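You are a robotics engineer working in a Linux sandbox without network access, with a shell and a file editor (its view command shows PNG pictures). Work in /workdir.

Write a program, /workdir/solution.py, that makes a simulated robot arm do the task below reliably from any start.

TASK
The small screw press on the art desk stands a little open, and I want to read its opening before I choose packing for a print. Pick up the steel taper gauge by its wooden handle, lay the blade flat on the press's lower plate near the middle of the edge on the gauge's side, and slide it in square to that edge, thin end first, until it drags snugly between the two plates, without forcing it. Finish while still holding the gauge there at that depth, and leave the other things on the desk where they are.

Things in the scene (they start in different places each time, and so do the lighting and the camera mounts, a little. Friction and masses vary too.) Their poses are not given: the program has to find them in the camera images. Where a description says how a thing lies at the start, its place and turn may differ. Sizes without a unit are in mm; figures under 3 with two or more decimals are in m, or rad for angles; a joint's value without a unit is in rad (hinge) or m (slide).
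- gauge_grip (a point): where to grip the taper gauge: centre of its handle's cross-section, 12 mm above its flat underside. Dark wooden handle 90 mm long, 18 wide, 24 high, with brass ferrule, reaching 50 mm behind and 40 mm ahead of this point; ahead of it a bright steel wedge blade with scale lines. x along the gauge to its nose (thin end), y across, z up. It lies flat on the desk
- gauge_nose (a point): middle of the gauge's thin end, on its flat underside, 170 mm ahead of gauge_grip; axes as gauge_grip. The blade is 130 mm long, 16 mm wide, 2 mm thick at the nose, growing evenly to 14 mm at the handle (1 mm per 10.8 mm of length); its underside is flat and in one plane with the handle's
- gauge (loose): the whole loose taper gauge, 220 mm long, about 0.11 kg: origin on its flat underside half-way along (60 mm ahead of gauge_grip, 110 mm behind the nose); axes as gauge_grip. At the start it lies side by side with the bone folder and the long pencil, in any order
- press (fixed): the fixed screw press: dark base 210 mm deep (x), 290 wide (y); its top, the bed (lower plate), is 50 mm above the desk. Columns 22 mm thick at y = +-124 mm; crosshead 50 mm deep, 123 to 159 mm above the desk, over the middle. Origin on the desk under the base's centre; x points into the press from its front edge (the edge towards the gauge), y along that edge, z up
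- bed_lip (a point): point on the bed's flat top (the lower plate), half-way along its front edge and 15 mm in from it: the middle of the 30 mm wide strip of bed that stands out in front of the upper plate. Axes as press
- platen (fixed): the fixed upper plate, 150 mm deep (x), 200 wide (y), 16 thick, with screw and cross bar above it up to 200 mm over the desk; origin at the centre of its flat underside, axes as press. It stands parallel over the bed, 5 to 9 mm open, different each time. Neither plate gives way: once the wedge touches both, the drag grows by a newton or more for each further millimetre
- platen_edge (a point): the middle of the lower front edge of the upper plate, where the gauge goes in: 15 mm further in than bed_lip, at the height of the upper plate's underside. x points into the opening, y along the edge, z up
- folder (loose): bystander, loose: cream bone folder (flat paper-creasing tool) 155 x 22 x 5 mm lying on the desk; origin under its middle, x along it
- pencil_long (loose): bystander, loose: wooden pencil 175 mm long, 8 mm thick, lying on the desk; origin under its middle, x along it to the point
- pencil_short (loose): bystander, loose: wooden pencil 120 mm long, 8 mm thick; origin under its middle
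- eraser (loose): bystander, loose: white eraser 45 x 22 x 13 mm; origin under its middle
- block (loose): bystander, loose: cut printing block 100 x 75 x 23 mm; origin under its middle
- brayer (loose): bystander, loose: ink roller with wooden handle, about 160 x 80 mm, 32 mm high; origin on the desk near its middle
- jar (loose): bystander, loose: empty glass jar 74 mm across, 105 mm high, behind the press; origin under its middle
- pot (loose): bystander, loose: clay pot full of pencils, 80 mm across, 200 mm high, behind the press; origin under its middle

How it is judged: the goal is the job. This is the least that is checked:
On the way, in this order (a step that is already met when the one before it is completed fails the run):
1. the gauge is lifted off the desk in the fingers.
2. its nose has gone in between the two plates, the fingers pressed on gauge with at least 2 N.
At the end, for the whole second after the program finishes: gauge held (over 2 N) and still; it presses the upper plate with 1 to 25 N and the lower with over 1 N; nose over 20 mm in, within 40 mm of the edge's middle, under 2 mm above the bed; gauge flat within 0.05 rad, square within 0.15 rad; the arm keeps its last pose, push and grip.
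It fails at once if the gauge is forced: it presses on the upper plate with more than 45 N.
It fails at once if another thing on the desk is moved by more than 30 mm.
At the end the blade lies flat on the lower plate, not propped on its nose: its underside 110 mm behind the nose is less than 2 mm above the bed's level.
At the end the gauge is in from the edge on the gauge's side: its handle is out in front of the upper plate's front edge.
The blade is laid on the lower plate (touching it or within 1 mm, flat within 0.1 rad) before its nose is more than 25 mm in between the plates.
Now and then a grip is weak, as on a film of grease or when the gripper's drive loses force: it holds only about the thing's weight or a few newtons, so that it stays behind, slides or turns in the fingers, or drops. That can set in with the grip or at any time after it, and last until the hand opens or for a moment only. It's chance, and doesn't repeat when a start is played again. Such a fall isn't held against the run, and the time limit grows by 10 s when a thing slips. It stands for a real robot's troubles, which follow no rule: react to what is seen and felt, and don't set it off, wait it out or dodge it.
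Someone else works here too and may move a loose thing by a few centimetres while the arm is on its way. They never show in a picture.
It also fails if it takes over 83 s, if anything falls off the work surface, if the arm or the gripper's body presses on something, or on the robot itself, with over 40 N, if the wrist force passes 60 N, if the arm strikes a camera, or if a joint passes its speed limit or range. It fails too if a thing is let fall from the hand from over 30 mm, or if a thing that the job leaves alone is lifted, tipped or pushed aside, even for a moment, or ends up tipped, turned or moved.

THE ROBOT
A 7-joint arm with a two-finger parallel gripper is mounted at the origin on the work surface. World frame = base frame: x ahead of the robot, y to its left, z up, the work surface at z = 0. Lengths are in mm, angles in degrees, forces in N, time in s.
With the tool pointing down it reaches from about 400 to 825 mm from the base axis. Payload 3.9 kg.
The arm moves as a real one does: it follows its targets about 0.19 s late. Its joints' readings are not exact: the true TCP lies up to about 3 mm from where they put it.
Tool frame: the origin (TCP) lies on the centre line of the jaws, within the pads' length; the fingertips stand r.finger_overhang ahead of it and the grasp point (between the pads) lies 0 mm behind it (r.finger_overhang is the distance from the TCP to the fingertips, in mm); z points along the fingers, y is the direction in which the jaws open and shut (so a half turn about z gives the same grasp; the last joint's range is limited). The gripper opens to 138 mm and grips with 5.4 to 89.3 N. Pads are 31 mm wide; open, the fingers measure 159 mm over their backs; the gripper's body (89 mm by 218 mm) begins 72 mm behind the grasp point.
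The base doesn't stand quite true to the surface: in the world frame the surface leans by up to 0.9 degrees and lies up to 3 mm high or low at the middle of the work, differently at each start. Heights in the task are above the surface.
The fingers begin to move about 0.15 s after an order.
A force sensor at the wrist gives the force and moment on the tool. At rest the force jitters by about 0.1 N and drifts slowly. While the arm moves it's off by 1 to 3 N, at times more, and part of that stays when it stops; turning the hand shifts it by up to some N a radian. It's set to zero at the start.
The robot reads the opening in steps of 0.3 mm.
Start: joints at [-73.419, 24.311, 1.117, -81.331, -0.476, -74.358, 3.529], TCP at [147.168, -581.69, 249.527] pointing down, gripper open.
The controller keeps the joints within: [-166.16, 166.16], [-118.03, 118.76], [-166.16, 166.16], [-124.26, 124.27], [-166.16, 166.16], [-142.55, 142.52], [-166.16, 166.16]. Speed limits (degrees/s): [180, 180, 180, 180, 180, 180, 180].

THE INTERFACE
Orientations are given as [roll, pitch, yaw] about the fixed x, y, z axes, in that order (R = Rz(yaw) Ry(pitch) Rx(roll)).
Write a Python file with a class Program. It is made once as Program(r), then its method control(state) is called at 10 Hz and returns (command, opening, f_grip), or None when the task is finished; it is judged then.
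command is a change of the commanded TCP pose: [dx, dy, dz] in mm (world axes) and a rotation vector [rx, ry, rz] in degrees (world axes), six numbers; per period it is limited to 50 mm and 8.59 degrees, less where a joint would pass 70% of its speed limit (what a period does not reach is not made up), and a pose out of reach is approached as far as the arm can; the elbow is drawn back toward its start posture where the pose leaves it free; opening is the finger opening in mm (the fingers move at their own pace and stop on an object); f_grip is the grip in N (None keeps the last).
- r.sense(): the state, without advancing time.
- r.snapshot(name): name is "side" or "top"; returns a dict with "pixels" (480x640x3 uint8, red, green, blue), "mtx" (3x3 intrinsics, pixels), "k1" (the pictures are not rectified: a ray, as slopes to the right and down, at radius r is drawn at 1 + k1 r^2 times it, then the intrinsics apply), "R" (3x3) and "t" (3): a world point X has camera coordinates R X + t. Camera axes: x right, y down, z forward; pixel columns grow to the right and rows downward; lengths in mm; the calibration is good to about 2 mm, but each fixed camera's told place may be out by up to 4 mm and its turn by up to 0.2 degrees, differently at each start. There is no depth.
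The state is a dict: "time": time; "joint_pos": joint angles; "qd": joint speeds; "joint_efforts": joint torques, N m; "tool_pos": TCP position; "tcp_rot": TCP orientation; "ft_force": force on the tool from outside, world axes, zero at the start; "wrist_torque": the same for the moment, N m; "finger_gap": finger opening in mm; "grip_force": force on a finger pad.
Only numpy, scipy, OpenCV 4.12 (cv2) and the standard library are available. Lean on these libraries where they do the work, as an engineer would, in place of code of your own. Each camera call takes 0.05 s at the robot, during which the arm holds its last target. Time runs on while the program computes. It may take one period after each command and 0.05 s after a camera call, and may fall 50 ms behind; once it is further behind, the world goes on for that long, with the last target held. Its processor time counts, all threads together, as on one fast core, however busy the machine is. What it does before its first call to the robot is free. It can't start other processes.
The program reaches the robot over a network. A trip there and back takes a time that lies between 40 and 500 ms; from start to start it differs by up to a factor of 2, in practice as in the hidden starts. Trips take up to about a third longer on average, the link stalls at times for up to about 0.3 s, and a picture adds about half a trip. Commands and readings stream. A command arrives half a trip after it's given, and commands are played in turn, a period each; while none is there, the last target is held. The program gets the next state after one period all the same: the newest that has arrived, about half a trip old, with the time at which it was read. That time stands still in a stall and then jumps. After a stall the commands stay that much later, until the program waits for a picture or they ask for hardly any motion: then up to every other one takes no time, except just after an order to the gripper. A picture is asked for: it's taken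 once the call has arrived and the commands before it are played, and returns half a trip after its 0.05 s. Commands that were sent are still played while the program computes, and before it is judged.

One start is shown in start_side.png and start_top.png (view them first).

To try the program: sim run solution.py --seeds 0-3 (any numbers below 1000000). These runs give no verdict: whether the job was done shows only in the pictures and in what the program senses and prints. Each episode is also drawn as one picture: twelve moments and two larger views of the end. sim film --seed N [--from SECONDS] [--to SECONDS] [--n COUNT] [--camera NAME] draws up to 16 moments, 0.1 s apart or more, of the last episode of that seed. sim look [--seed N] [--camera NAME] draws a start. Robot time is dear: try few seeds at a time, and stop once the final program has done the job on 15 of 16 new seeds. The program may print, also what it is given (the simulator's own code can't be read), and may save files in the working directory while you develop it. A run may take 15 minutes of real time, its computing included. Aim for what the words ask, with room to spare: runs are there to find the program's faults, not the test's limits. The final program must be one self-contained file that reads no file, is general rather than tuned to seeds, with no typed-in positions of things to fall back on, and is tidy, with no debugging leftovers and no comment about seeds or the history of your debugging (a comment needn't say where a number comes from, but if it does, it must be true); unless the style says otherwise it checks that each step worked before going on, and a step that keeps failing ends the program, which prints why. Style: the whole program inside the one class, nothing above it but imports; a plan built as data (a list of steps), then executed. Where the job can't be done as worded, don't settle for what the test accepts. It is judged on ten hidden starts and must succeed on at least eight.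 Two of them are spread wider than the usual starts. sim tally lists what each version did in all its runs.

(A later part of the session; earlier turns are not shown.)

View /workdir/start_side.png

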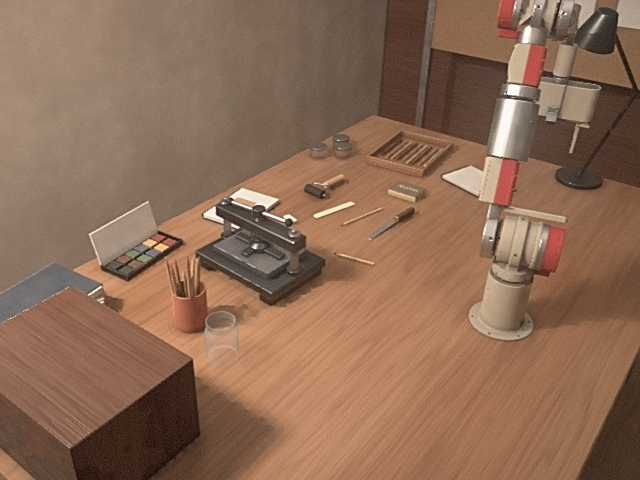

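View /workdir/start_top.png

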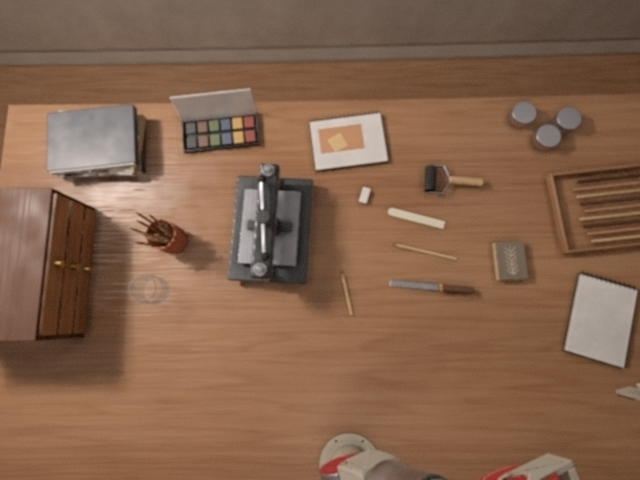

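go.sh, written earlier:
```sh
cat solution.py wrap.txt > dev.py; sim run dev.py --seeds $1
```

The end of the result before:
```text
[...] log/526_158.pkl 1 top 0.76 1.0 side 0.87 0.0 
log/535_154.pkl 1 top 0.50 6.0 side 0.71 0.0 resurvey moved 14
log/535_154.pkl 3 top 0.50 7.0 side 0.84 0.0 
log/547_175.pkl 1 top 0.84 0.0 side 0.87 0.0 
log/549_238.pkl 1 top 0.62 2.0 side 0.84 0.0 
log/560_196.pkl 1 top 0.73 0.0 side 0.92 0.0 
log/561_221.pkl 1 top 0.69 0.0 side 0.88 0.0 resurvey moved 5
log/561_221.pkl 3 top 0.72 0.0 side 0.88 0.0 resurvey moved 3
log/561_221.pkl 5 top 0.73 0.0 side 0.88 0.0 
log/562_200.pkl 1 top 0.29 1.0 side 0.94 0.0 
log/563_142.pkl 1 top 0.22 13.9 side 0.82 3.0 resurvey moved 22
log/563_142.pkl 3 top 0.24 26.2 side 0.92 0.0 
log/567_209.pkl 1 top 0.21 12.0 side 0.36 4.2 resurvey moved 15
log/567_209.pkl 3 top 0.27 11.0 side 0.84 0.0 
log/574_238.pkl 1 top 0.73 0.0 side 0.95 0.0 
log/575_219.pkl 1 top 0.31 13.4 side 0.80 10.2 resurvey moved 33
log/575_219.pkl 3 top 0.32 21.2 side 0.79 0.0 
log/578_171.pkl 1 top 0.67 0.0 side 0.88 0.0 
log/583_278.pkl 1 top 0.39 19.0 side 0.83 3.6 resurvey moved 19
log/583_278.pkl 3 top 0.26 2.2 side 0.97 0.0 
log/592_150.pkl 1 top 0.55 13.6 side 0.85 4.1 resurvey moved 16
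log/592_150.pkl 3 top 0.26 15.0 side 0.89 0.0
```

```bash
cd /workdir && python3 show.py 535_154 2 4 24 | cut -c1-130;  python3 -c "
import pickle,cv2,numpy as np
from solution import Program as P
log,pics=pickle.load(open('log/535_154.pkl','rb'))
rows=[]
for n in('top','side'):
  r=[]
  for t,c,s in pics[:4]:
    if n=='top':print(t,s['state']['time'],s['gauge'])
    x,y=P.project(c[n],np.array([[590.,-60,10]]))[0].astype(int)
    r.append(cv2.resize(c[n]['pixels'][y-55:y+55,x-55:x+55,::-1],None,fx=4,fy=4,interpolation=cv2.INTER_CUBIC))
  rows.append(np.hstack(r))
cv2.imwrite('m.png',np.vstack(rows))"
```

View /workdir/m.png

```text
4.13 hover  z131.6 [-3.58 -1.13 66.61] tilt 0.00 -0.32 [ 0.34  0.70 -0.04  0.04 -0.01 -0.00] 46.1 0
4.33 hover  z113.3 [ 3.29 -4.24 48.34] tilt 0.00 -0.45 [ 0.96  0.14  2.30  0.02 -0.04  0.00] 46.1 0
4.53 hover  z83.4 [-1.89 -3.79 18.45] tilt 0.00 -0.35 [-1.38  0.51 -1.67  0.01  0.01 -0.00] 46.1 0
4.73 hover  z71.0 [-1.42 -3.14  5.95] tilt 0.00 -0.33 [ 0.00 -0.14 -0.74  0.02 -0.02 -0.01] 46.1 0
4.93 hover  z69.3 [-1.13 -2.88  4.29] tilt 0.00 -0.33 [-0.39 -0.07 -0.51  0.02 -0.02  0.00] 46.1 0
5.13 hover  z68.6 [-1.74 -2.79  3.61] tilt 0.00 -0.32 [ 0.29 -0.04 -0.64  0.02 -0.03 -0.01] 46.1 0
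5.33 hover  z68.1 [-2.43 -2.76  3.08] tilt 0.00 -0.32 [ 0.04  0.01 -0.32  0.01 -0.03 -0.01] 46.1 0
5.53 hover  z67.6 [-3.12 -2.72  2.63] tilt 0.00 -0.31 [-0.24 -0.75 -0.37  0.01 -0.02  0.00] 46.1 0
5.73 hover  z67.2 [-3.74 -2.71  2.25] tilt 0.00 -0.31 [ 0.18 -0.47 -0.55  0.02 -0.02  0.00] 46.1 0
5.93 hover  z68.2 [-2.12 -2.80  3.16] tilt 0.00 -0.32 [ 0.55 -0.08 -0.60  0.02 -0.04 -0.00] 46.1 0
6.13 hover  z68.5 [-1.49 -2.80  3.49] tilt 0.00 -0.32 [-0.00 -0.15 -0.45  0.02 -0.02 -0.00] 46.1 0
6.33 hover  z68.6 [-1.27 -2.78  3.61] tilt 0.00 -0.32 [-0.09 -0.21 -0.51  0.02 -0.02  0.01] 46.1 0
6.53 hover  z68.7 [-0.31 -0.73  0.95] tilt -0.24 -0.32 [-0.11  0.05 -0.52  0.02 -0.02  0.00] 46.1 0
6.73 hover  z68.7 [-1.11 -2.79  3.67] tilt 0.00 -0.32 [-0.07 -0.06 -0.47  0.01 -0.01  0.01] 46.1 0
6.93 hover  z68.7 [-1.20 -2.79  3.68] tilt 0.00 -0.31 [-0.30 -0.15 -0.48  0.02 -0.00 -0.00] 46.1 0
7.13 hover  z68.5 [ 1.52 -1.59  3.47] tilt 0.00 -0.18 [-0.37 -0.15  0.19  0.00 -0.01  0.00] 46.1 0
7.33 hover  z66.8 [ 2.20 -0.26  1.79] tilt 0.00 -0.03 [-0.29 -0.26 -0.19  0.02 -0.00  0.00] 46.1 0
7.53 hover  z66.2 [ 1.94 -0.12  1.16] tilt 0.00 -0.01 [-0.27 -0.75 -0.70  0.00 -0.04 -0.00] 46.1 0
7.73 hover  z65.3 [ 0.39 -0.02  0.32] tilt 0.00 -0.00 [-0.30 -0.37 -0.37  0.00 -0.00 -0.00] 46.1 0
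7.93 confirm z65.1 [0.08 0.03 0.13] tilt 0.00 0.00 [-0.09 -0.30 -0.48  0.01 -0.01  0.00] 46.1 0
9.12 straddle z64.7 [-0.49  0.00  4.93] tilt 0.00 0.00 [0.16 0.07 0.03 0.00 0.00 0.00] 46.1 0
9.32 straddle z64.8 [-0.48  0.04 14.57] tilt 0.00 0.00 [ 0.21  0.05  0.14  0.01 -0.01 -0.00] 46.1 0
9.52 straddle z63.9 [-0.76 -0.05 18.92] tilt 0.00 0.00 [-0.37  0.45  0.20  0.01  0.02  0.00] 46.1 0
9.72 straddle z59.0 [ 2.12 -0.10 16.96] tilt 0.00 -0.01 [ 0.56 -0.04 -0.55  0.00 -0.03 -0.00] 46.1 0
9.92 straddle z49.8 [ 0.54  0.02 10.76] tilt 0.00 0.00 [ 0.20  0.71 -0.03  0.01 -0.01 -0.00] 46.1 0
10.12 straddle z44.9 [ 0.05 -0.01  8.95] tilt 0.00 -0.00 [ 0.39  0.33  0.25  0.01 -0.01 -0.00] 46.1 0
10.32 straddle z41.7 [-0.01 -0.02  8.69] tilt 0.00 -0.00 [ 0.00  0.32 -0.09  0.01 -0.01 -0.01] 46.1 0
10.52 straddle z38.6 [-0.04 -0.01  8.60] tilt 0.00 -0.00 [-0.16 -0.20  0.21  0.01  0.01  0.01] 46.1 0
10.72 stand_aside z36.6 [ 0.58 -0.04  3.75] tilt 0.00 -0.01 [-1.81  0.21  7.02  0.14  0.06  0.01] 46.1 3
10.92 stand_aside z36.4 [  3.46   0.01 -24.19] tilt 0.00 -0.08 [-0.94  0.49 16.08  0.23 -0.23 -0.00] 46.1 8
11.12 stand_aside z35.8 [  8.76   0.01 -62.06] tilt 0.00 -0.13 [ 2.38  1.18 18.82  0.24 -0.93  0.01] 46.1 9
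11.32 stand_aside z36.6 [  1.71   0.05 -89.03] tilt 0.00 -0.06 [ 0.85  0.54  6.39 -0.06 -0.04 -0.01] 46.1 3
11.52 stand_aside z59.7 [ -2.23   1.34 -70.88] tilt 0.00 -0.00 [ 0.53 -0.32  1.35 -0.01 -0.03 -0.00] 46.1 0
11.72 stand_aside z94.7 [ 16.22  19.40 -39.85] tilt 0.00 -0.05 [-0.66  0.94  0.75  0.01  0.01  0.00] 46.1 0
11.92 stand_aside z120.1 [ 47.88  53.12 -21.90] tilt 0.00 -0.08 [ 0.45  0.59  0.75  0.01 -0.03 -0.01] 46.1 0
12.12 stand_aside z131.0 [ 87.94  99.29 -21.12] tilt 0.00 0.14 [ 0.98  2.83  0.48  0.22 -0.02  0.01] 46.1 0
12.32 stand_aside z137.2 [117.66 129.63 -27.03] tilt 0.00 0.02 [ 1.59 -0.50  0.43  0.04 -0.03  0.00] 46.1 0
12.52 stand_aside z144.9 [139.46 152.76 -32.63] tilt 0.00 -0.02 [ 0.18  1.36 -0.27  0.05 -0.02  0.00] 46.1 0
12.72 stand_aside z155.8 [154.09 167.88 -35.63] tilt 0.00 -0.04 [ 1.34  0.10 -0.82  0.04 -0.01  0.00] 46.1 0
12.92 stand_aside z168.3 [161.27 173.60 -36.80] tilt 0.00 -0.05 [-2.22  1.49 -1.07  0.02 -0.02 -0.01] 46.1 0
13.12 stand_aside z181.7 [158.82 170.74 -36.14] tilt 0.00 -0.03 [ 1.59 -0.09 -1.40  0.03 -0.00  0.00] 46.1 0
13.32 stand_aside z191.8 [142.90 163.21 -37.23] tilt 0.00 0.05 [-0.88  1.82 -0.34  0.00  0.03 -0.01] 46.1 0
13.52 stand_aside z208.5 [123.37 142.28 -29.36] tilt 0.00 0.15 [-1.26 -0.54 -0.85 -0.02  0.01 -0.01] 46.1 0
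13.72 stand_aside z221.5 [ 92.63 110.92 -22.24] tilt 0.00 0.11 [ 0.22 -2.43 -1.30 -0.06  0.14 -0.02] 46.1 0
13.92 stand_aside z232.4 [ 57.41  72.23 -13.42] tilt 0.00 0.13 [-0.31 -0.89 -0.64 -0.02  0.07 -0.01] 46.1 0
14.12 hover  z241.3 [17.77 31.34 -4.00] tilt 0.00 -0.02 [ 0.40  0.53 -0.37 -0.03  0.06 -0.01] 46.1 0
15.46 hover  z245.8 [-19.49 -21.07   4.60] tilt 0.00 0.01 [-0.24 -0.13  0.18  0.01  0.03 -0.01] 46.1 0
15.66 hover  z245.8 [-51.04 -55.23  12.02] tilt 0.00 -0.02 [-0.61 -0.12  0.54  0.02  0.06 -0.02] 46.1 0
15.86 hover  z243.1 [-88.25 -98.25  19.44] tilt 0.00 -0.13 [-1.22 -0.50 -0.29 -0.04  0.10 -0.02] 46.1 0
16.06 hover  z239.1 [-119.52 -130.86   27.46] tilt 0.00 -0.04 [-1.12  0.42  0.92 -0.03  0.05 -0.02] 46.1 0
16.26 hover  z232.0 [-141.91 -156.31   33.72] tilt 0.00 -0.01 [-1.45 -0.70 -0.20 -0.03  0.06 -0.01] 46.1 0
16.46 hover  z222.1 [-155.85 -172.61   37.62] tilt 0.00 0.01 [-1.22 -0.83  1.66 -0.02  0.05 -0.01] 46.1 0
16.66 hover  z210.1 [-161.32 -179.56   39.34] tilt 0.00 0.02 [-0.80  0.45 -0.42  0.01  0.05 -0.00] 46.1 0
16.86 hover  z196.9 [-158.63 -177.19   38.95] tilt 0.00 0.02 [ 0.60  1.02  2.54  0.01  0.03 -0.01] 46.1 0
17.06 hover  z187.0 [-148.09 -165.15   40.18] tilt 0.00 -0.02 [-0.93  0.16 -1.43  0.02  0.02 -0.00] 46.1 0
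17.26 hover  z170.5 [-134.66 -141.05   32.57] tilt 0.00 -0.06 [ 0.52  2.28 -0.62  0.03  0.01 -0.01] 46.1 0
17.46 hover  z158.2 [-105.32 -109.62   26.08] tilt 0.00 -0.08 [ 1.72  0.75 -1.48  0.02 -0.02 -0.00] 46.1 0
17.66 hover  z147.5 [-66.70 -66.13  17.49] tilt 0.00 0.01 [ 2.28  0.01 -0.15  0.08 -0.05 -0.00] 46.1 0
17.86 hover  z139.0 [-32.29 -27.51  25.85] tilt 0.00 -0.00 [ 1.15  0.31  0.58  0.06 -0.06  0.00] 46.1 0
18.06 hover  z133.2 [-9.69 -5.54 51.36] tilt 0.00 0.00 [ 0.95  0.26  0.87  0.06 -0.07 -0.01] 46.1 0
18.26 hover  z127.6 [-1.85  2.11 62.56] tilt 0.00 0.06 [-0.11  1.28  1.18  0.10  0.00 -0.00] 46.1 0
18.46 hover  z109.7 [ 4.31 -1.30 44.66] tilt 0.00 -0.10 [-0.16  0.69  1.24  0.01 -0.03  0.01] 46.1 0
18.66 hover  z79.8 [-0.80 -1.99 14.79] tilt 0.00 -0.03 [-0.13  0.54 -0.48  0.01  0.03  0.00] 46.1 0
18.86 hover  z67.3 [-0.36 -1.71  2.30] tilt 0.00 -0.01 [ 0.08 -0.05 -0.11  0.00 -0.00 -0.01] 46.1 0
19.06 hover  z65.6 [-0.09 -0.42  0.60] tilt 0.00 -0.01 [ 0.10  0.14  0.23  0.02 -0.00 -0.01] 46.1 0
19.26 hover  z64.7 [-0.91  0.08 -0.26] tilt 0.00 -0.00 [ 0.12  0.24  0.26  0.00 -0.01 -0.00] 46.1 0
19.46 hover  z64.0 [-1.86  0.17 -0.96] tilt 0.00 0.00 [ 0.26 -0.12  0.19 -0.00 -0.01 -0.00] 46.1 0
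19.66 hover  z63.5 [-2.75  0.16 -1.52] tilt 0.00 0.01 [ 0.16 -0.27  0.22 -0.00 -0.01 -0.01] 46.1 0
19.86 hover  z64.3 [-1.26  0.09 -0.66] tilt 0.00 0.00 [ 0.03  0.17  0.16 -0.00 -0.01  0.00] 46.1 0
20.06 hover  z64.8 [-0.47  0.03 -0.20] tilt 0.00 0.00 [-0.05 -0.00 -0.12  0.00  0.01 -0.00] 46.1 0
20.26 hover  z64.9 [-0.17  0.04 -0.06] tilt 0.00 0.00 [-0.12  0.19 -0.03  0.01  0.00  0.00] 46.1 0
21.44 straddle z65.0 [0.04 0.01 1.49] tilt 0.00 0.00 [-0.00 -0.04 -0.02 -0.00  0.00  0.00] 46.1 0
21.64 straddle z65.0 [ 0.04 -0.02 10.04] tilt 0.00 -0.00 [ 0.06  0.14 -0.18  0.01  0.01  0.00] 46.1 0
21.84 straddle z64.9 [-0.13  0.10 18.38] tilt 0.00 0.01 [-0.32 -0.14  0.02 -0.00  0.01 -0.01] 46.1 0
22.04 straddle z62.1 [ 0.53 -0.09 18.65] tilt 0.00 -0.01 [ 0.37 -0.21 -0.32  0.00 -0.01  0.00] 46.1 0
22.24 straddle z55.6 [ 3.70 -0.13 15.08] tilt 0.00 -0.01 [-0.22 -0.65  0.39  0.01 -0.01  0.00] 46.1 0
22.44 straddle z47.8 [ 1.69  0.01 10.25] tilt 0.00 0.00 [ 0.54  0.03  0.54  0.01 -0.01  0.00] 46.1 0
22.64 straddle z43.5 [ 0.46 -0.01  9.04] tilt 0.00 -0.00 [ 0.11 -0.44  0.25 -0.00 -0.00 -0.01] 46.1 0
22.84 straddle z40.2 [0.13 0.02 8.75] tilt 0.00 -0.00 [ 0.25 -0.06  0.48  0.00 -0.01 -0.01] 46.1 0
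23.04 straddle z37.1 [-0.01 -0.02  8.62] tilt 0.00 -0.00 [-0.06 -0.20  0.45  0.01 -0.00 -0.00] 46.1 0
23.24 straddle z34.1 [-0.04  0.02  8.59] tilt 0.00 -0.00 [ 0.06 -0.20  0.66  0.01 -0.01 -0.01] 46.1 0
23.44 straddle z31.0 [-0.06 -0.00  8.55] tilt 0.00 0.00 [-0.27 -0.09  0.69 -0.00 -0.00 -0.01] 46.1 0
23.64 straddle z28.1 [-0.06  0.04  8.05] tilt 0.00 0.00 [ 0.59  0.01  0.44  0.00 -0.02 -0.00] 46.1 0
23.84 feel desk z25.0 [-0.05  0.00  6.05] tilt 0.00 0.00 [ 0.20  0.51  0.23  0.01 -0.00  0.00] 46.1 0
survey 0.9417 None
confirm 8.9167 [624.  -38.6 270.8]
survey 15.1 [624.  -38.6 270.8]
confirm 21.3417 [637.8 -36.2 271. ]
```

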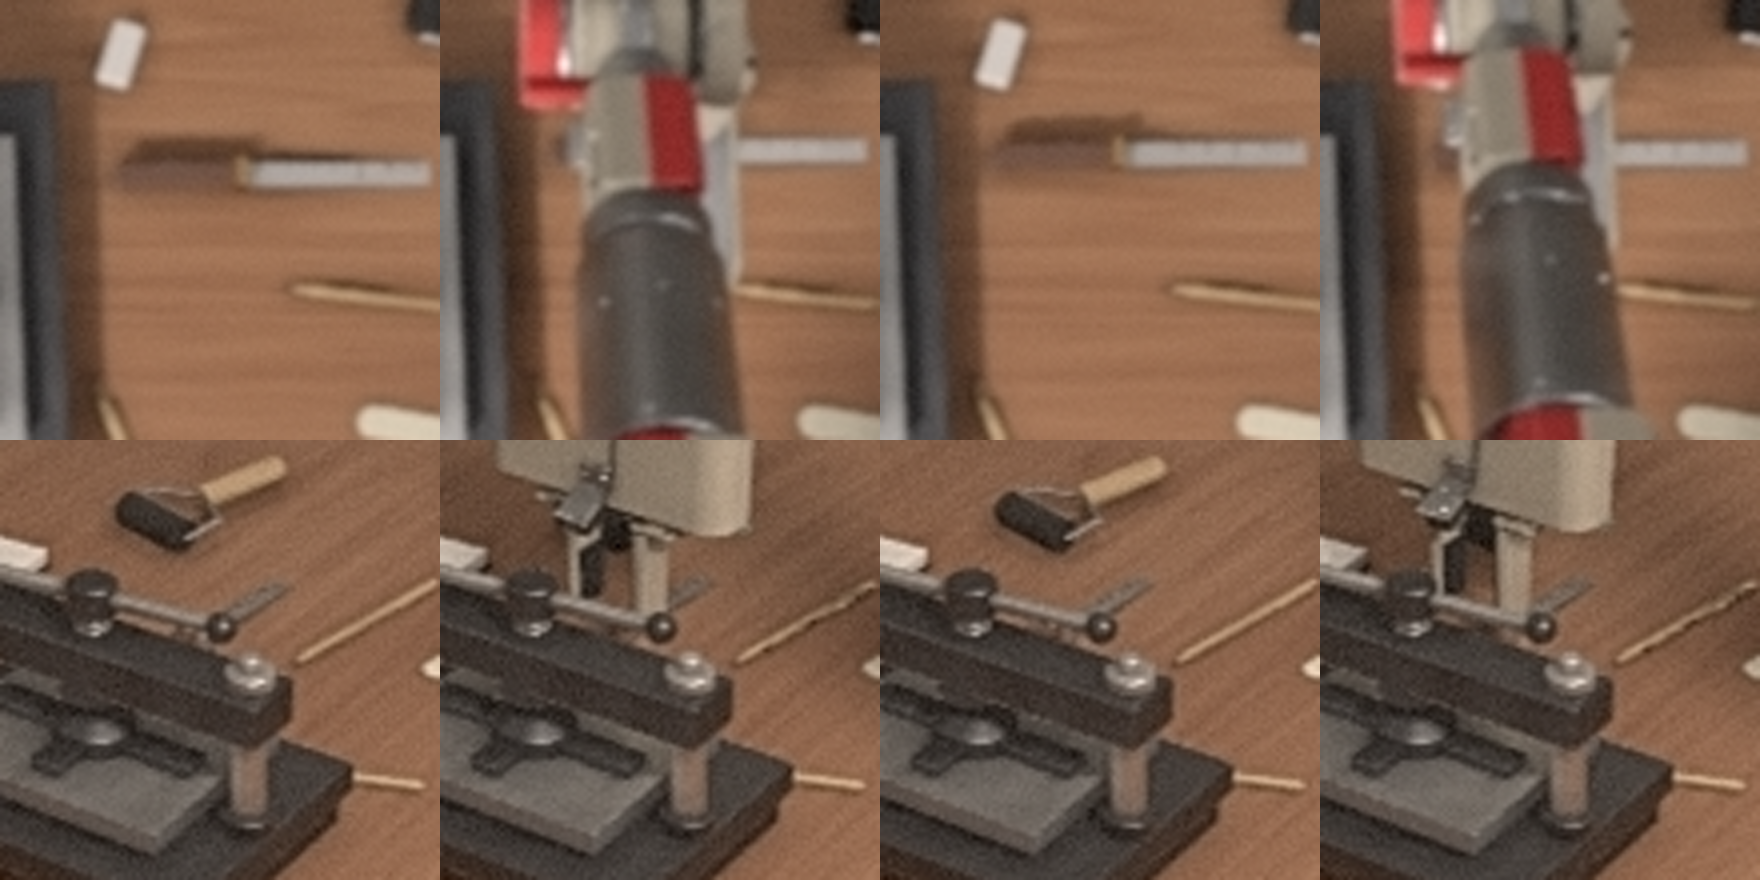

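```bash
cd /workdir && cp solution.py v15.py && python3 - <<'E'
from ed import *
rep('''        """How well the gauge's earlier picture is found again, and how many pixels away."""''',
    '''        """How well the gauge's earlier picture matches in its old place, and how well nearby."""''')
rep('''        _, best, _, where = cv2.minMaxLoc(np.nan_to_num(match))
        return best, np.hypot(where[0] - reach, where[1] - reach)
''','''        match = np.nan_to_num(match)
        return match[reach - 1:reach + 2, reach - 1:reach + 2].max(), match.max()
''')
E
sed -i "s/top %.2f %.1f side %.2f %.1f/top %.2f %.2f side %.2f %.2f/" trk.py; sed -i "s/trk(%.2f,%.1f)/trk(%.2f,%.2f)/" wrap.txt; python3 trk.py
```

```text
log/460_296.pkl 1 top 0.75 0.75 side 0.94 0.94 
log/463_268.pkl 1 top -0.17 0.73 side 0.35 0.94 resurvey moved 25
log/463_268.pkl 3 top 0.70 0.70 side 0.95 0.95 
log/471_237.pkl 1 top 0.40 0.40 side 0.89 0.89 
log/497_180.pkl 1 top 0.69 0.69 side 0.93 0.93 
log/507_173.pkl 1 top -0.02 0.47 side 0.93 0.93 
log/507_173.pkl 4 top 0.65 0.65 side 0.97 0.97 resurvey moved 12
log/507_173.pkl 6 top 0.64 0.64 side 0.97 0.97 resurvey moved 10
log/507_173.pkl 8 top 0.61 0.61 side 0.98 0.98 resurvey moved 10
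log/507_173.pkl 10 top 0.54 0.54 side 0.97 0.97 
log/511_271.pkl 1 top 0.06 0.17 side 0.59 0.59 
log/513_178.pkl 1 top -0.33 0.84 side 0.26 0.90 resurvey moved 22
log/513_178.pkl 3 top 0.77 0.77 side 0.83 0.83 
log/515_131.pkl 1 top -0.22 0.70 side 0.74 0.78 resurvey moved 22
log/515_131.pkl 3 top 0.75 0.75 side 0.93 0.93 
log/526_158.pkl 1 top 0.76 0.76 side 0.87 0.87 
log/535_154.pkl 1 top -0.16 0.50 side 0.71 0.71 resurvey moved 14
log/535_154.pkl 3 top 0.48 0.50 side 0.84 0.84 
log/547_175.pkl 1 top 0.84 0.84 side 0.87 0.87 
log/549_238.pkl 1 top 0.62 0.62 side 0.84 0.84 
log/560_196.pkl 1 top 0.73 0.73 side 0.92 0.92 
log/561_221.pkl 1 top 0.69 0.69 side 0.88 0.88 resurvey moved 5
log/561_221.pkl 3 top 0.72 0.72 side 0.88 0.88 resurvey moved 3
log/561_221.pkl 5 top 0.73 0.73 side 0.88 0.88 
log/562_200.pkl 1 top 0.29 0.29 side 0.94 0.94 
log/563_142.pkl 1 top -0.00 0.22 side 0.46 0.82 resurvey moved 22
log/563_142.pkl 3 top 0.20 0.24 side 0.92 0.92 
log/567_209.pkl 1 top 0.03 0.21 side 0.26 0.36 resurvey moved 15
log/567_209.pkl 3 top 0.08 0.27 side 0.84 0.84 
log/574_238.pkl 1 top 0.73 0.73 side 0.95 0.95 
log/575_219.pkl 1 top 0.14 0.31 side -0.00 0.80 resurvey moved 33
log/575_219.pkl 3 top 0.08 0.32 side 0.79 0.79 
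log/578_171.pkl 1 top 0.67 0.67 side 0.88 0.88 
log/583_278.pkl 1 top -0.11 0.39 side 0.26 0.83 resurvey moved 19
log/583_278.pkl 3 top 0.26 0.26 side 0.97 0.97 
log/592_150.pkl 1 top -0.11 0.55 side 0.46 0.85 resurvey moved 16
log/592_150.pkl 3 top -0.10 0.26 side 0.89 0.89
```

```bash
cd /workdir && python3 - <<'E'
from ed import *
rep('''        match, shift = max(self.track_gauge(self.views[name], views[name]) for name in views)
        self.require(self.seen_twice or (match > 0.5 and shift < 1.5),
                     "the gauge is not seen where it was")
''','''        matches = [self.track_gauge(self.views[name], views[name]) for name in views]
        in_place = any(there > 0.5 and there > best - 0.02 for there, best in matches)
        elsewhere = any(best > max(0.35, there + 0.3) for there, best in matches)
        self.require(self.seen_twice or (in_place and not elsewhere),
                     "the gauge is not seen where it was")
''')
rep('''        yield from self.move(self.at_height(touch + 4))

    def grasp(self):
        closed = yield from self.close_fingers()
        self.grip_height = closed["tool_pos"][2] - self.desk_z
        self.grip_tilt = closed["tcp_rot"][1]
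''','''        yield from self.lift_off(touch + 2.5)

    def grasp(self):
        yield from self.close_fingers()
        self.grip_height = self.state["tool_pos"][2] - self.desk_z
        self.grip_tilt = self.state["tcp_rot"][1]
''')
block('    def close_fingers','    def check_gauge_present','''    def open_fingers(self, opening):
        self.opening = opening
        for _ in range(20):
            yield from self.wait(1)
            if self.state["finger_gap"] > opening - 3:
                return
        raise self.Fault("the fingers do not open")

    def close_fingers(self):
        self.opening, self.grip_force = 0.0, self.GRIP_FORCE
        for _ in range(20):
            yield from self.wait(1)
            if self.state["finger_gap"] < self.HANDLE_WIDTH + 3:
                yield from self.wait(4)
                self.check_grip()
                return
        raise self.Lost(f"the fingers stop {self.state['finger_gap']:.0f} mm apart; "
                        "the gauge may be lying on its side")

''')
rep('def check_grip(self):','def check_grip(self, share=0.6):')
rep('force > self.GRIP_FORCE / 4,','force > share * self.GRIP_FORCE,')
rep('''        yield from self.wait(6)
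        self.check_grip()''','''        yield from self.wait(6)
        self.check_grip(share=0.25)''')
rep('''        self.opening = min(self.choose_opening(), 42.0)
        yield from self.wait(7)
''','''        yield from self.open_fingers(min(self.choose_opening(), 42.0))
        yield from self.wait(2)
        self.zero = self.wrench(2)
''')
rep('''        self.opening = 32.0
        yield from self.wait(4)
''','''        yield from self.open_fingers(32.0)
''')
rep('''        if (yield from self.creep(level + 8, 14, landed)) is None:
            yield from self.creep(level - 10, 4.5, landed)
''','''        touch = yield from self.creep(level + 8, 14, landed)
        if touch is None:
            touch = yield from self.creep(level - 12, 4.5, landed)
        self.require(touch is not None, "the gauge did not meet the desk")
        yield from self.lift_off(touch + 1.5)
''')
rep('''    def creep(self,''','''    def lift_off(self, height):
        """Rises clear of the desk, so that no fingertip scrapes over it when the fingers move.

        The joints stick in contact, so the arm is first given a short tug beyond that height.
        """
        for tug in (6, 9, 12):
            yield self.steer(self.at_height(height + tug))
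            yield from self.wait(2)
            yield self.steer(self.at_height(height))
            yield from self.settle()
            if self.load(3)[2] < 2.5:
                return
        raise self.Fault("the hand does not come clear of the desk")

    def creep(self,''')
rep('np.maximum(18 - self.room','np.maximum(26 - self.room')
rep('-5 < lift < 9','-5 < lift < 12')
# time policy
rep('''    def time_to_lay_again(self):
        return self.state["time"] < self.TIME_LIMIT - 22
''','''    def time_for(self, seconds):
        return self.state["time"] + seconds < self.TIME_LIMIT

    def check_time(self):
        """A wedged blade is only taken out if there is time to put it in again."""
        yield from ()
        self.require(self.time_for(self.TIME_TO_LAY), "there is no time to try again")
''')
rep('''        self.require(self.time_to_lay_again(), "there is no time to try again")
''','')
rep('not self.time_to_lay_again(),','not self.time_for(self.TIME_TO_LAY),')
rep('''self.verify_snug, [self.withdraw]''','''self.verify_snug, [self.check_time, self.withdraw]''')
rep('''    TRIES = 4
''','''    TIME_TO_LAY, TIME_TO_GRASP = 22.0, 15.0  # about what it takes to do these again
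    TRIES = 4
''')
rep('''            self.require(abs(early) < bound + 3, "the gauge has slipped in the fingers")
            self.first_probe = early
''','''            slipped = abs(early) > bound + 3
            self.require(not (slipped and self.time_for(self.TIME_TO_GRASP + self.TIME_TO_LAY)),
                         "the gauge has slipped in the fingers")
            self.first_probe = 0.0 if slipped else early
''')
E
sh go.sh 203,200,207 2>&1 | tail -40
```

```text
seed 203: ran (59.64 s, 0.4 s of it while the program computed)
  peaks (forces smoothed over 0.04 s; joint_speed as a share of its limit): {'wrist_N': 10.12, 'joint_speed': 0.38}; upsets: ['gauge was moved 23 mm at 2.4 s']
  printed:
    6.5 s, confirm: the gauge is not seen where it was
    The gauge is snug, 62 mm in: roughly 7.7 mm open.
    563_142 gauge [ 506. -214.  260.] press yaw 82 desk 4.1 gh 14.6
    survey@0.0 hover@0.7 confirm@5.9 trk(-0.00,0.23) trk(0.46,0.83) stand_aside@6.5 survey@8.9 hover@9.7 confirm@14.3 trk(0.21,0.21) trk(0.91,0.91) straddle@15.1 feel desk@17.4 grasp@20.3 lift@21.2 top(0.66@0,lvl 0.66) side(0.34@0,lvl 0.34) carry@23.5 sight@28.9 top(1.00@-4,lvl 1.00) side(0.87@-2,lvl 0.87) reach 165.5 feel bed@29.7 early -3.6 pitch -0.87 lay@36.5 seat@43.2 wedge@43.2 hold@57.5 verify@58.1
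    end depth,drag,Fz,M,lat 62.15 6.22 -2.91 -1.02 0.19 max drag 6.3 Fz range -3.1 9.5 first contact at depth -10 tilt cmd 0.85 meas 1.54
seed 200: ran (46.79 s, 0.28 s of it while the program computed)
  peaks (forces smoothed over 0.04 s; joint_speed as a share of its limit): {'wrist_N': 8.93, 'joint_speed': 0.28}
  printed:
    The gauge is snug, 61 mm in: roughly 7.7 mm open.
    526_158 gauge [ 589. -387.   89.] press yaw 81 desk 3.3 gh 13.3
    survey@0.0 hover@0.8 confirm@6.4 trk(0.76,0.76) trk(0.83,0.83) straddle@7.3 feel desk@9.7 grasp@13.3 lift@14.3 top(1.00@-4,lvl 1.00) side(0.60@4,lvl 0.60) carry@17.2 sight@19.8 top(0.94@-2,lvl 0.94) side(0.68@0,lvl 0.68) reach 159.5 feel bed@20.7 early -1.6 pitch 0.01 lay@27.0 seat@33.7 wedge@33.7 hold@44.5 verify@45.1
    end depth,drag,Fz,M,lat 61.31 4.18 -1.15 -0.42 0.32 max drag 4.3 Fz range -1.6 5.3 first contact at depth -7 tilt cmd -0.00 meas 0.10
seed 207: ran (65.48 s, 0.42 s of it while the program computed)
  peaks (forces smoothed over 0.04 s; joint_speed as a share of its limit): {'wrist_N': 11.63, 'joint_speed': 0.41}; upsets: ['gauge was moved 16 mm at 3.2 s']
  printed:
    9.0 s, confirm: the gauge is not seen where it was
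    The gauge is snug, 66 mm in: roughly 8.1 mm open.
    535_154 gauge [640. -36. 271.] press yaw 92 desk 2.0 gh 13.9
    survey@0.0 hover@0.9 confirm@8.0 trk(-0.16,0.50) trk(0.71,0.71) stand_aside@9.0 survey@12.1 hover@13.2 confirm@18.4 trk(0.52,0.53) trk(0.85,0.85) straddle@19.5 feel desk@21.8 grasp@25.6 lift@26.6 top(0.99@8,lvl 0.98) side(0.68@-4,lvl 0.68) carry@29.4 sight@36.2 top(1.00@24,lvl 0.98) side(0.68@-4,lvl 0.68) reach 155.5 feel bed@37.3 early 0.6 pitch 0.19 lay@43.6 seat@50.4 wedge@50.4 hold@63.2 verify@63.8
    end depth,drag,Fz,M,lat 66.19 5.51 2.03 0.51 -0.31 max drag 5.7 Fz range -0.8 5.2 first contact at depth -4 tilt cmd -0.19 meas -0.07
seed 200 drawn, picture: /workdir/pics/film_48_200.png
seed 203 drawn, picture: /workdir/pics/film_48_203.png
seed 207 drawn, picture: /workdir/pics/film_48_207.png
3 run
```

```bash
cd /workdir && python3 show.py 563_142 1 18.5 22 | cut -c1-120;  python3 show.py 563_142 3 35 60 | cut -c1-120
```

```text
18.57 feel desk z16.0 [ 0.51 -0.13  2.54] tilt 0.00 -0.00 [ 0.09  0.10 -0.17 -0.00  0.01  0.01] 38.1 0
18.68 feel desk z15.6 [ 0.49 -0.13  2.56] tilt 0.00 -0.00 [ 0.22  0.21 -0.15 -0.01  0.01  0.01] 38.1 0
18.77 feel desk z15.1 [ 0.50 -0.13  2.62] tilt 0.00 -0.00 [0.07 0.33 2.15 0.04 0.02 0.01] 38.1 1
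18.88 feel desk z15.1 [ 0.51 -0.13 -8.50] tilt 0.00 -0.01 [-0.06  0.41  4.22  0.05 -0.02  0.01] 38.1 2
18.98 feel desk z15.0 [ 0.47 -0.15 -8.56] tilt 0.00 -0.01 [-0.38  0.89  7.38  0.07 -0.06  0.01] 38.1 4
19.07 feel desk z15.0 [ 0.48 -0.18 -8.58] tilt 0.00 -0.01 [-0.56  1.11 10.06  0.11 -0.10  0.01] 38.1 5
19.18 feel desk z15.0 [ 0.46 -0.17 -2.57] tilt 0.00 -0.02 [-0.29  0.86 10.05  0.08 -0.14  0.01] 38.1 5
19.27 feel desk z15.1 [ 0.17 -0.05 -2.46] tilt 0.00 -0.02 [ 1.92 -0.71  1.92 -0.17 -0.40 -0.00] 38.1 1
19.38 feel desk z16.0 [-4.78  1.93 -1.55] tilt 0.00 0.17 [-0.22  0.42 -0.44  0.02  0.06  0.00] 38.1 0
19.48 feel desk z17.7 [-4.70  1.76  0.15] tilt 0.00 0.15 [ 0.21 -0.08  1.53  0.00  0.01  0.01] 38.1 0
19.57 feel desk z17.5 [-1.95  0.77 -0.05] tilt 0.00 0.06 [ 1.38 -0.70 -0.06 -0.01 -0.03 -0.00] 38.1 0
19.68 feel desk z17.4 [-1.25  0.79 -0.18] tilt 0.00 0.05 [ 0.46 -0.23 -0.50  0.01 -0.01 -0.00] 38.1 0
19.77 feel desk z17.5 [-0.93  0.47 -0.06] tilt 0.00 0.02 [ 0.86 -0.31  0.22 -0.01 -0.03 -0.01] 38.1 0
19.88 feel desk z17.7 [-0.92  0.24  0.11] tilt 0.00 0.01 [-0.11 -0.11 -0.04  0.01  0.04  0.00] 38.1 0
19.98 feel desk z18.2 [ 0.08 -0.07  0.57] tilt 0.00 -0.01 [ 0.51 -0.36  0.45  0.00 -0.01  0.00] 38.1 0
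20.07 feel desk z18.3 [ 0.31 -0.12  0.67] tilt 0.00 -0.01 [ 0.19 -0.34  0.04  0.00  0.00 -0.00] 38.1 0
20.18 feel desk z18.4 [ 0.50 -0.13  0.79] tilt 0.00 -0.01 [ 0.06 -0.54  0.16  0.01  0.01 -0.00] 38.1 0
20.27 grasp  z18.4 [ 0.60 -0.15  0.86] tilt 0.00 -0.01 [ 0.29 -0.21  0.16  0.01 -0.00  0.01] 38.1 0
20.38 grasp  z18.5 [ 0.65 -0.18  0.88] tilt 0.00 -0.01 [ 0.31 -0.14  0.14  0.00  0.01  0.01] 38.1 0
20.48 grasp  z18.5 [ 0.70 -0.20  0.94] tilt 0.00 -0.02 [ 0.34  0.01  0.24  0.00  0.00 -0.00] 38.1 0
20.57 grasp  z18.6 [ 0.75 -0.20  0.98] tilt 0.00 -0.02 [ 0.26 -0.17  0.07  0.01  0.00  0.00] 38.1 0
20.68 grasp  z18.6 [ 0.76 -0.23  1.01] tilt 0.00 -0.02 [ 0.27 -0.09  0.08  0.01  0.00  0.00] 28.8 0
20.77 grasp  z18.6 [ 0.87 -0.20  1.04] tilt 0.00 -0.02 [ 0.46 -0.08 -0.49  0.02  0.04 -0.00] 17.6 80
20.88 grasp  z18.6 [ 0.93 -0.22  1.05] tilt 0.00 -0.02 [ 0.33 -0.17  0.67  0.03  0.01 -0.01] 17.6 80
20.98 grasp  z18.6 [ 0.92 -0.20  1.04] tilt 0.00 -0.02 [ 0.47 -0.11  0.06  0.01 -0.04  0.01] 17.6 80
21.07 grasp  z18.6 [ 0.91 -0.20  1.05] tilt 0.00 -0.02 [ 0.69 -0.13 -0.21 -0.01 -0.06  0.00] 17.6 80
21.18 lift   z18.6 [ 0.89 -0.21 -0.37] tilt 0.00 -0.02 [ 0.50 -0.19 -0.37  0.01 -0.05 -0.00] 17.6 80
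21.27 lift   z18.6 [ 0.85 -0.23 -4.25] tilt 0.00 -0.02 [ 0.03  0.13  2.08  0.09  0.02 -0.01] 17.6 80
21.38 lift   z18.6 [ 0.85 -0.21 -9.99] tilt 0.00 -0.01 [ 0.24  0.29  2.21  0.08  0.02 -0.02] 17.6 80
21.48 lift   z18.6 [  0.85  -0.21 -16.93] tilt 0.00 -0.01 [ 0.10  0.25  2.43  0.07  0.01 -0.01] 17.6 80
21.57 lift   z18.6 [  0.85  -0.22 -24.48] tilt 0.00 -0.01 [ 0.37  0.18  1.14  0.05 -0.03 -0.00] 17.6 80
21.68 lift   z18.8 [  0.06   0.05 -31.88] tilt 0.00 0.03 [ 0.46 -0.43 -0.92 -0.02 -0.04 -0.01] 17.6 80
21.77 lift   z21.4 [ -1.75   0.67 -36.26] tilt 0.00 0.10 [-0.27  0.04 -1.62  0.03  0.04  0.01] 17.6 80
21.88 lift   z28.7 [ -0.68   0.28 -34.67] tilt 0.00 0.07 [ 1.14  0.25 -1.89 -0.01 -0.02  0.00] 17.6 80
21.98 lift   z37.1 [  0.04   0.16 -30.12] tilt 0.00 0.06 [ 0.06  0.04 -1.15  0.01  0.01  0.00] 17.6 80
35.16 feel bed z75.9 [ 0.49 -0.12  2.09] tilt 1.98 1.97 [-14.06   0.26  -0.34  -0.10  -0.16] 17.6 80
35.46 feel bed z74.7 [ 0.48 -0.12  2.09] tilt 1.98 1.97 [-14.05  -0.01   0.08  -0.04  -0.19] 17.6 80
35.76 feel bed z73.5 [ 0.49 -0.13  2.10] tilt 1.98 1.97 [-14.06   0.23  -0.11  -0.02   0.02] 17.6 80
36.06 feel bed z72.3 [ 0.49 -0.09  2.09] tilt 1.98 1.97 [-14.03  -0.27  -0.09  -0.03  -0.07] 17.6 80
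36.36 feel bed z71.1 [ 0.49 -0.10  2.09] tilt 1.98 1.97 [-14.03   0.03  -0.28  -0.04   0.06] 17.6 80
36.66 lay    z70.3 [ 0.85 -0.23  1.29] tilt -1.65 1.97 [-14.12   0.15   2.79   0.08   0.06] 17.6 80
36.96 lay    z68.0 [ 0.78  8.44 -0.14] tilt -1.65 0.24 [-10.60  -0.16   0.58   0.17  -0.05] 17.6 80
37.26 lay    z66.6 [-3.09  6.34 -0.14] tilt -1.65 -1.41 [-21.62   1.00   0.48   0.05   0.73] 17.6 80
37.56 lay    z68.1 [ 1.67 10.77  1.77] tilt -1.65 -1.71 [-19.10  -0.20   0.28   0.06  -0.10] 17.6 80
37.86 lay    z66.9 [ 0.14 -0.64  0.60] tilt -1.55 -1.75 [-29.66  -0.49  -0.05   0.14   0.82] 17.6 80
38.16 lay    z66.4 [-0.65 -5.67  0.13] tilt -1.23 -1.68 [-31.87  -0.01  -0.14   0.09  -0.25] 17.6 80
38.46 lay    z66.6 [ 0.24 -4.01  0.31] tilt -0.92 -1.53 [-27.24   0.03  -0.09   0.03  -0.18] 17.6 80
38.76 lay    z67.0 [ 0.98 -4.31  0.68] tilt -0.61 -1.12 [-24.56   0.44  -0.54  -0.00   0.11] 17.6 80
39.06 lay    z67.3 [ 1.63 -4.67  1.05] tilt -0.30 -0.78 [-21.96   0.16  -0.04  -0.01  -0.26] 17.6 80
39.36 lay    z67.6 [ 2.21 -4.83  1.30] tilt 0.02 -0.46 [-19.17   0.21   0.13   0.07  -0.64] 17.6 80
39.66 lay    z66.7 [ 0.29 -4.57  0.45] tilt 0.33 -0.15 [-16.28  -0.08   0.52   0.04   0.06] 17.6 80
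39.96 lay    z66.7 [ 0.02 -4.51  0.38] tilt 0.64 0.16 [-13.38   0.58  -0.03   0.04  -0.01] 17.6 80
40.26 lay    z66.8 [ 0.05 -4.53  0.53] tilt 0.85 0.47 [-10.49  -0.09   0.72   0.06  -0.05] 17.6 80
40.56 lay    z67.0 [ 0.32 -4.96  0.62] tilt 0.85 0.77 [-7.87  1.00  4.03  0.13 -0.15] 17.6 80
40.86 lay    z66.9 [ 0.22 -4.99  0.39] tilt 0.85 0.84 [-4.92  1.40  5.36  0.20 -0.32] 17.6 80
41.16 lay    z66.8 [ 0.13 -4.89  0.17] tilt 0.85 0.85 [-1.83  1.20  6.15  0.25  0.27] 17.6 80
41.46 lay    z66.8 [ 0.14 -4.84 -0.00] tilt 0.85 0.86 [1.22 1.33 6.26 0.30 0.03] 17.6 80
41.76 lay    z66.8 [ 0.22 -4.93 -0.14] tilt 0.85 0.87 [4.14 1.87 7.01 0.26 0.10] 17.6 80
42.06 lay    z66.8 [ 0.30 -5.00 -0.27] tilt 0.85 0.87 [7.09 1.85 6.77 0.24 0.25] 17.6 80
42.36 lay    z66.9 [ 0.38 -5.10 -0.41] tilt 0.85 0.88 [ 9.99  1.35  7.12  0.27 -0.31] 17.6 80
42.66 lay    z66.9 [ 0.46 -5.15 -0.53] tilt 0.85 0.89 [12.96  1.52  6.97  0.30  0.35] 17.6 80
42.96 lay    z66.9 [ 0.72 -3.58 -0.57] tilt 0.85 0.89 [15.89  1.42  7.37  0.29  0.08] 17.6 80
43.26 wedge  z66.9 [ 0.87 -2.76 -0.61] tilt 0.85 0.90 [18.03  1.73  7.41  0.29 -0.09] 17.6 80
43.56 wedge  z66.9 [ 0.87 -2.73 -0.66] tilt 0.85 0.91 [19.33  1.73  7.37  0.28  0.09] 17.6 80
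43.86 wedge  z67.0 [ 0.89 -2.67 -0.71] tilt 0.85 0.92 [20.59  2.02  7.46  0.25  0.13] 17.6 80
44.16 wedge  z67.0 [ 0.90 -2.64 -0.76] tilt 0.85 0.92 [21.79  1.77  7.63  0.23  0.00] 17.6 80
44.46 wedge  z67.0 [ 0.90 -2.70 -0.76] tilt 0.85 0.93 [22.91  2.13  7.55  0.24 -0.08] 17.6 80
44.76 wedge  z67.0 [ 0.78 -2.59 -0.81] tilt 0.85 0.93 [24.05  2.21  7.16  0.16 -0.03] 17.6 80
45.06 wedge  z67.0 [ 0.66 -2.60 -0.88] tilt 0.85 0.94 [25.10  2.05  7.78  0.18  0.07] 17.6 80
45.36 wedge  z67.0 [ 0.61 -2.73 -0.91] tilt 0.85 0.95 [26.13  2.13  7.78  0.24 -0.00] 17.6 80
45.66 wedge  z67.0 [ 0.51 -2.84 -0.96] tilt 0.85 0.95 [27.20  2.00  8.17  0.29 -0.26] 17.6 80
45.96 wedge  z67.0 [ 0.44 -2.90 -1.03] tilt 0.85 0.95 [28.38  1.84  8.24  0.32 -0.48] 17.6 80
46.26 wedge  z67.1 [ 0.36 -3.00 -1.06] tilt 0.85 0.96 [29.53  2.01  8.36  0.35 -0.17] 17.6 80
46.56 wedge  z67.1 [ 0.26 -3.00 -1.11] tilt 0.85 0.96 [30.77  2.11  8.22  0.33  0.01] 17.6 80
46.86 wedge  z67.1 [ 0.20 -2.97 -1.17] tilt 0.85 0.96 [32.00  1.88  8.21  0.30 -0.04] 17.6 80
47.16 wedge  z67.1 [ 0.14 -2.98 -1.20] tilt 0.85 0.97 [33.18  2.15  8.37  0.29 -0.04] 17.6 80
47.46 wedge  z67.1 [ 0.02 -3.02 -1.26] tilt 0.85 0.97 [34.37  1.91  8.16  0.31  0.02] 17.6 80
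47.76 wedge  z67.1 [-0.05 -3.00 -1.30] tilt 0.85 0.97 [35.54  2.41  8.18  0.25  0.05] 17.6 80
48.06 wedge  z67.1 [-0.15 -2.96 -1.37] tilt 0.85 0.98 [36.73  2.15  8.31  0.25 -0.07] 17.6 80
48.36 wedge  z67.1 [-0.23 -3.01 -1.42] tilt 0.85 0.98 [37.85  2.24  8.19  0.26 -0.11] 17.6 80
48.66 wedge  z67.1 [-0.34 -3.10 -1.48] tilt 0.85 0.98 [39.02  1.77  8.46  0.32  0.21] 17.6 80
48.96 wedge  z67.1 [-0.46 -3.19 -1.53] tilt 0.85 0.98 [40.17  2.03  8.33  0.32  0.33] 17.6 80
49.26 wedge  z67.1 [-0.55 -3.09 -1.59] tilt 0.85 0.98 [41.45  2.11  8.56  0.27  0.08] 17.6 80
49.56 wedge  z67.1 [-0.69 -3.13 -1.65] tilt 0.85 0.99 [42.64  2.03  8.41  0.32  0.02] 17.6 80
49.86 wedge  z67.2 [-0.78 -3.08 -1.70] tilt 0.85 0.99 [43.84  2.34  8.19  0.25  0.12] 17.6 80
50.16 wedge  z67.2 [-0.89 -3.13 -1.74] tilt 0.85 0.99 [45.00  1.95  8.60  0.28  0.04] 17.6 80
50.46 wedge  z67.2 [-1.04 -3.21 -1.81] tilt 0.85 0.99 [46.16  1.98  8.45  0.32 -0.21] 17.6 80
50.76 wedge  z67.2 [-1.15 -3.26 -1.88] tilt 0.85 1.00 [47.38  1.91  8.69  0.34  0.15] 17.6 80
51.06 wedge  z67.2 [-1.30 -3.35 -1.91] tilt 0.85 1.00 [48.60  1.88  8.86  0.36 -0.08] 17.6 80
51.36 wedge  z67.2 [-1.44 -3.40 -2.00] tilt 0.85 1.00 [49.86  1.82  8.88  0.39 -0.21] 17.6 80
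51.66 wedge  z67.2 [-1.60 -3.43 -2.06] tilt 0.85 1.01 [51.11  2.05  8.31  0.33 -0.25] 17.6 80
51.96 wedge  z67.2 [-1.74 -3.39 -2.11] tilt 0.85 1.00 [52.44  2.10  8.70  0.32 -0.07] 17.6 80
52.26 wedge  z67.2 [-1.89 -3.43 -2.16] tilt 0.85 1.01 [53.64  2.01  8.96  0.33 -0.15] 17.6 80
52.56 wedge  z67.2 [-2.03 -3.41 -2.21] tilt 0.85 1.01 [54.87  2.07  8.61  0.30 -0.05] 17.6 80
52.86 wedge  z67.2 [-2.21 -3.41 -2.27] tilt 0.85 1.01 [56.06  2.11  8.93  0.30 -0.19] 17.6 80
53.16 wedge  z67.2 [-2.32 -3.41 -2.31] tilt 0.85 1.02 [57.26  2.04  8.88  0.30 -0.10] 17.6 80
53.46 wedge  z67.2 [-2.52 -3.41 -2.38] tilt 0.85 1.02 [58.41  2.42  9.02  0.28 -0.36] 17.6 80
53.76 wedge  z67.2 [-2.67 -3.41 -2.45] tilt 0.85 1.02 [59.56  2.34  9.26  0.29 -0.27] 17.6 80
54.06 wedge  z67.3 [-2.83 -3.60 -2.46] tilt 0.85 1.03 [60.46  2.44  9.16  0.30 -0.26] 17.6 80
54.36 wedge  z67.3 [-2.97 -3.77 -2.47] tilt 0.85 1.05 [61.13  3.89  9.29  0.32 -0.44] 17.6 80
54.66 wedge  z67.3 [-3.20 -4.21 -2.47] tilt 0.85 1.09 [61.33  3.71  9.21  0.30 -0.44] 17.6 80
54.96 wedge  z67.4 [-3.35 -4.81 -2.44] tilt 0.85 1.12 [61.45  3.52  8.90  0.32 -0.75] 17.6 80
55.26 wedge  z67.4 [-3.54 -5.38 -2.45] tilt 0.85 1.15 [61.57  3.68  8.77  0.32 -0.60] 17.6 80
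55.56 wedge  z67.5 [-3.71 -5.96 -2.41] tilt 0.85 1.18 [61.64  3.70  8.43  0.27 -0.58] 17.6 80
55.86 wedge  z67.5 [-3.92 -6.39 -2.44] tilt 0.85 1.21 [61.79  3.73  7.85  0.21 -0.66] 17.6 80
56.16 wedge  z67.5 [-4.03 -6.88 -2.42] tilt 0.85 1.24 [61.85  3.86  7.65  0.14 -0.81] 17.6 80
56.46 wedge  z67.5 [-4.20 -7.23 -2.45] tilt 0.85 1.26 [61.91  4.07  7.20  0.04 -0.57] 17.6 80
56.76 wedge  z67.6 [-4.27 -7.56 -2.44] tilt 0.85 1.28 [61.94  4.07  6.86 -0.03 -0.76] 17.6 80
57.06 wedge  z67.7 [-4.48 -7.66 -2.37] tilt 0.85 1.30 [62.05  4.05  4.39 -0.12 -0.95] 17.6 80
57.36 wedge  z68.2 [-3.71 -7.65 -1.83] tilt 0.85 1.53 [62.16  6.09 -3.07 -0.66  0.20] 17.6 80
57.66 hold   z68.2 [-3.71 -7.65 -1.84] tilt 0.85 1.54 [62.16  6.27 -2.82 -1.02  0.28] 17.6 80
57.96 hold   z68.2 [-3.71 -7.67 -1.83] tilt 0.85 1.54 [62.14  6.27 -2.91 -1.02  0.24] 17.6 80
```

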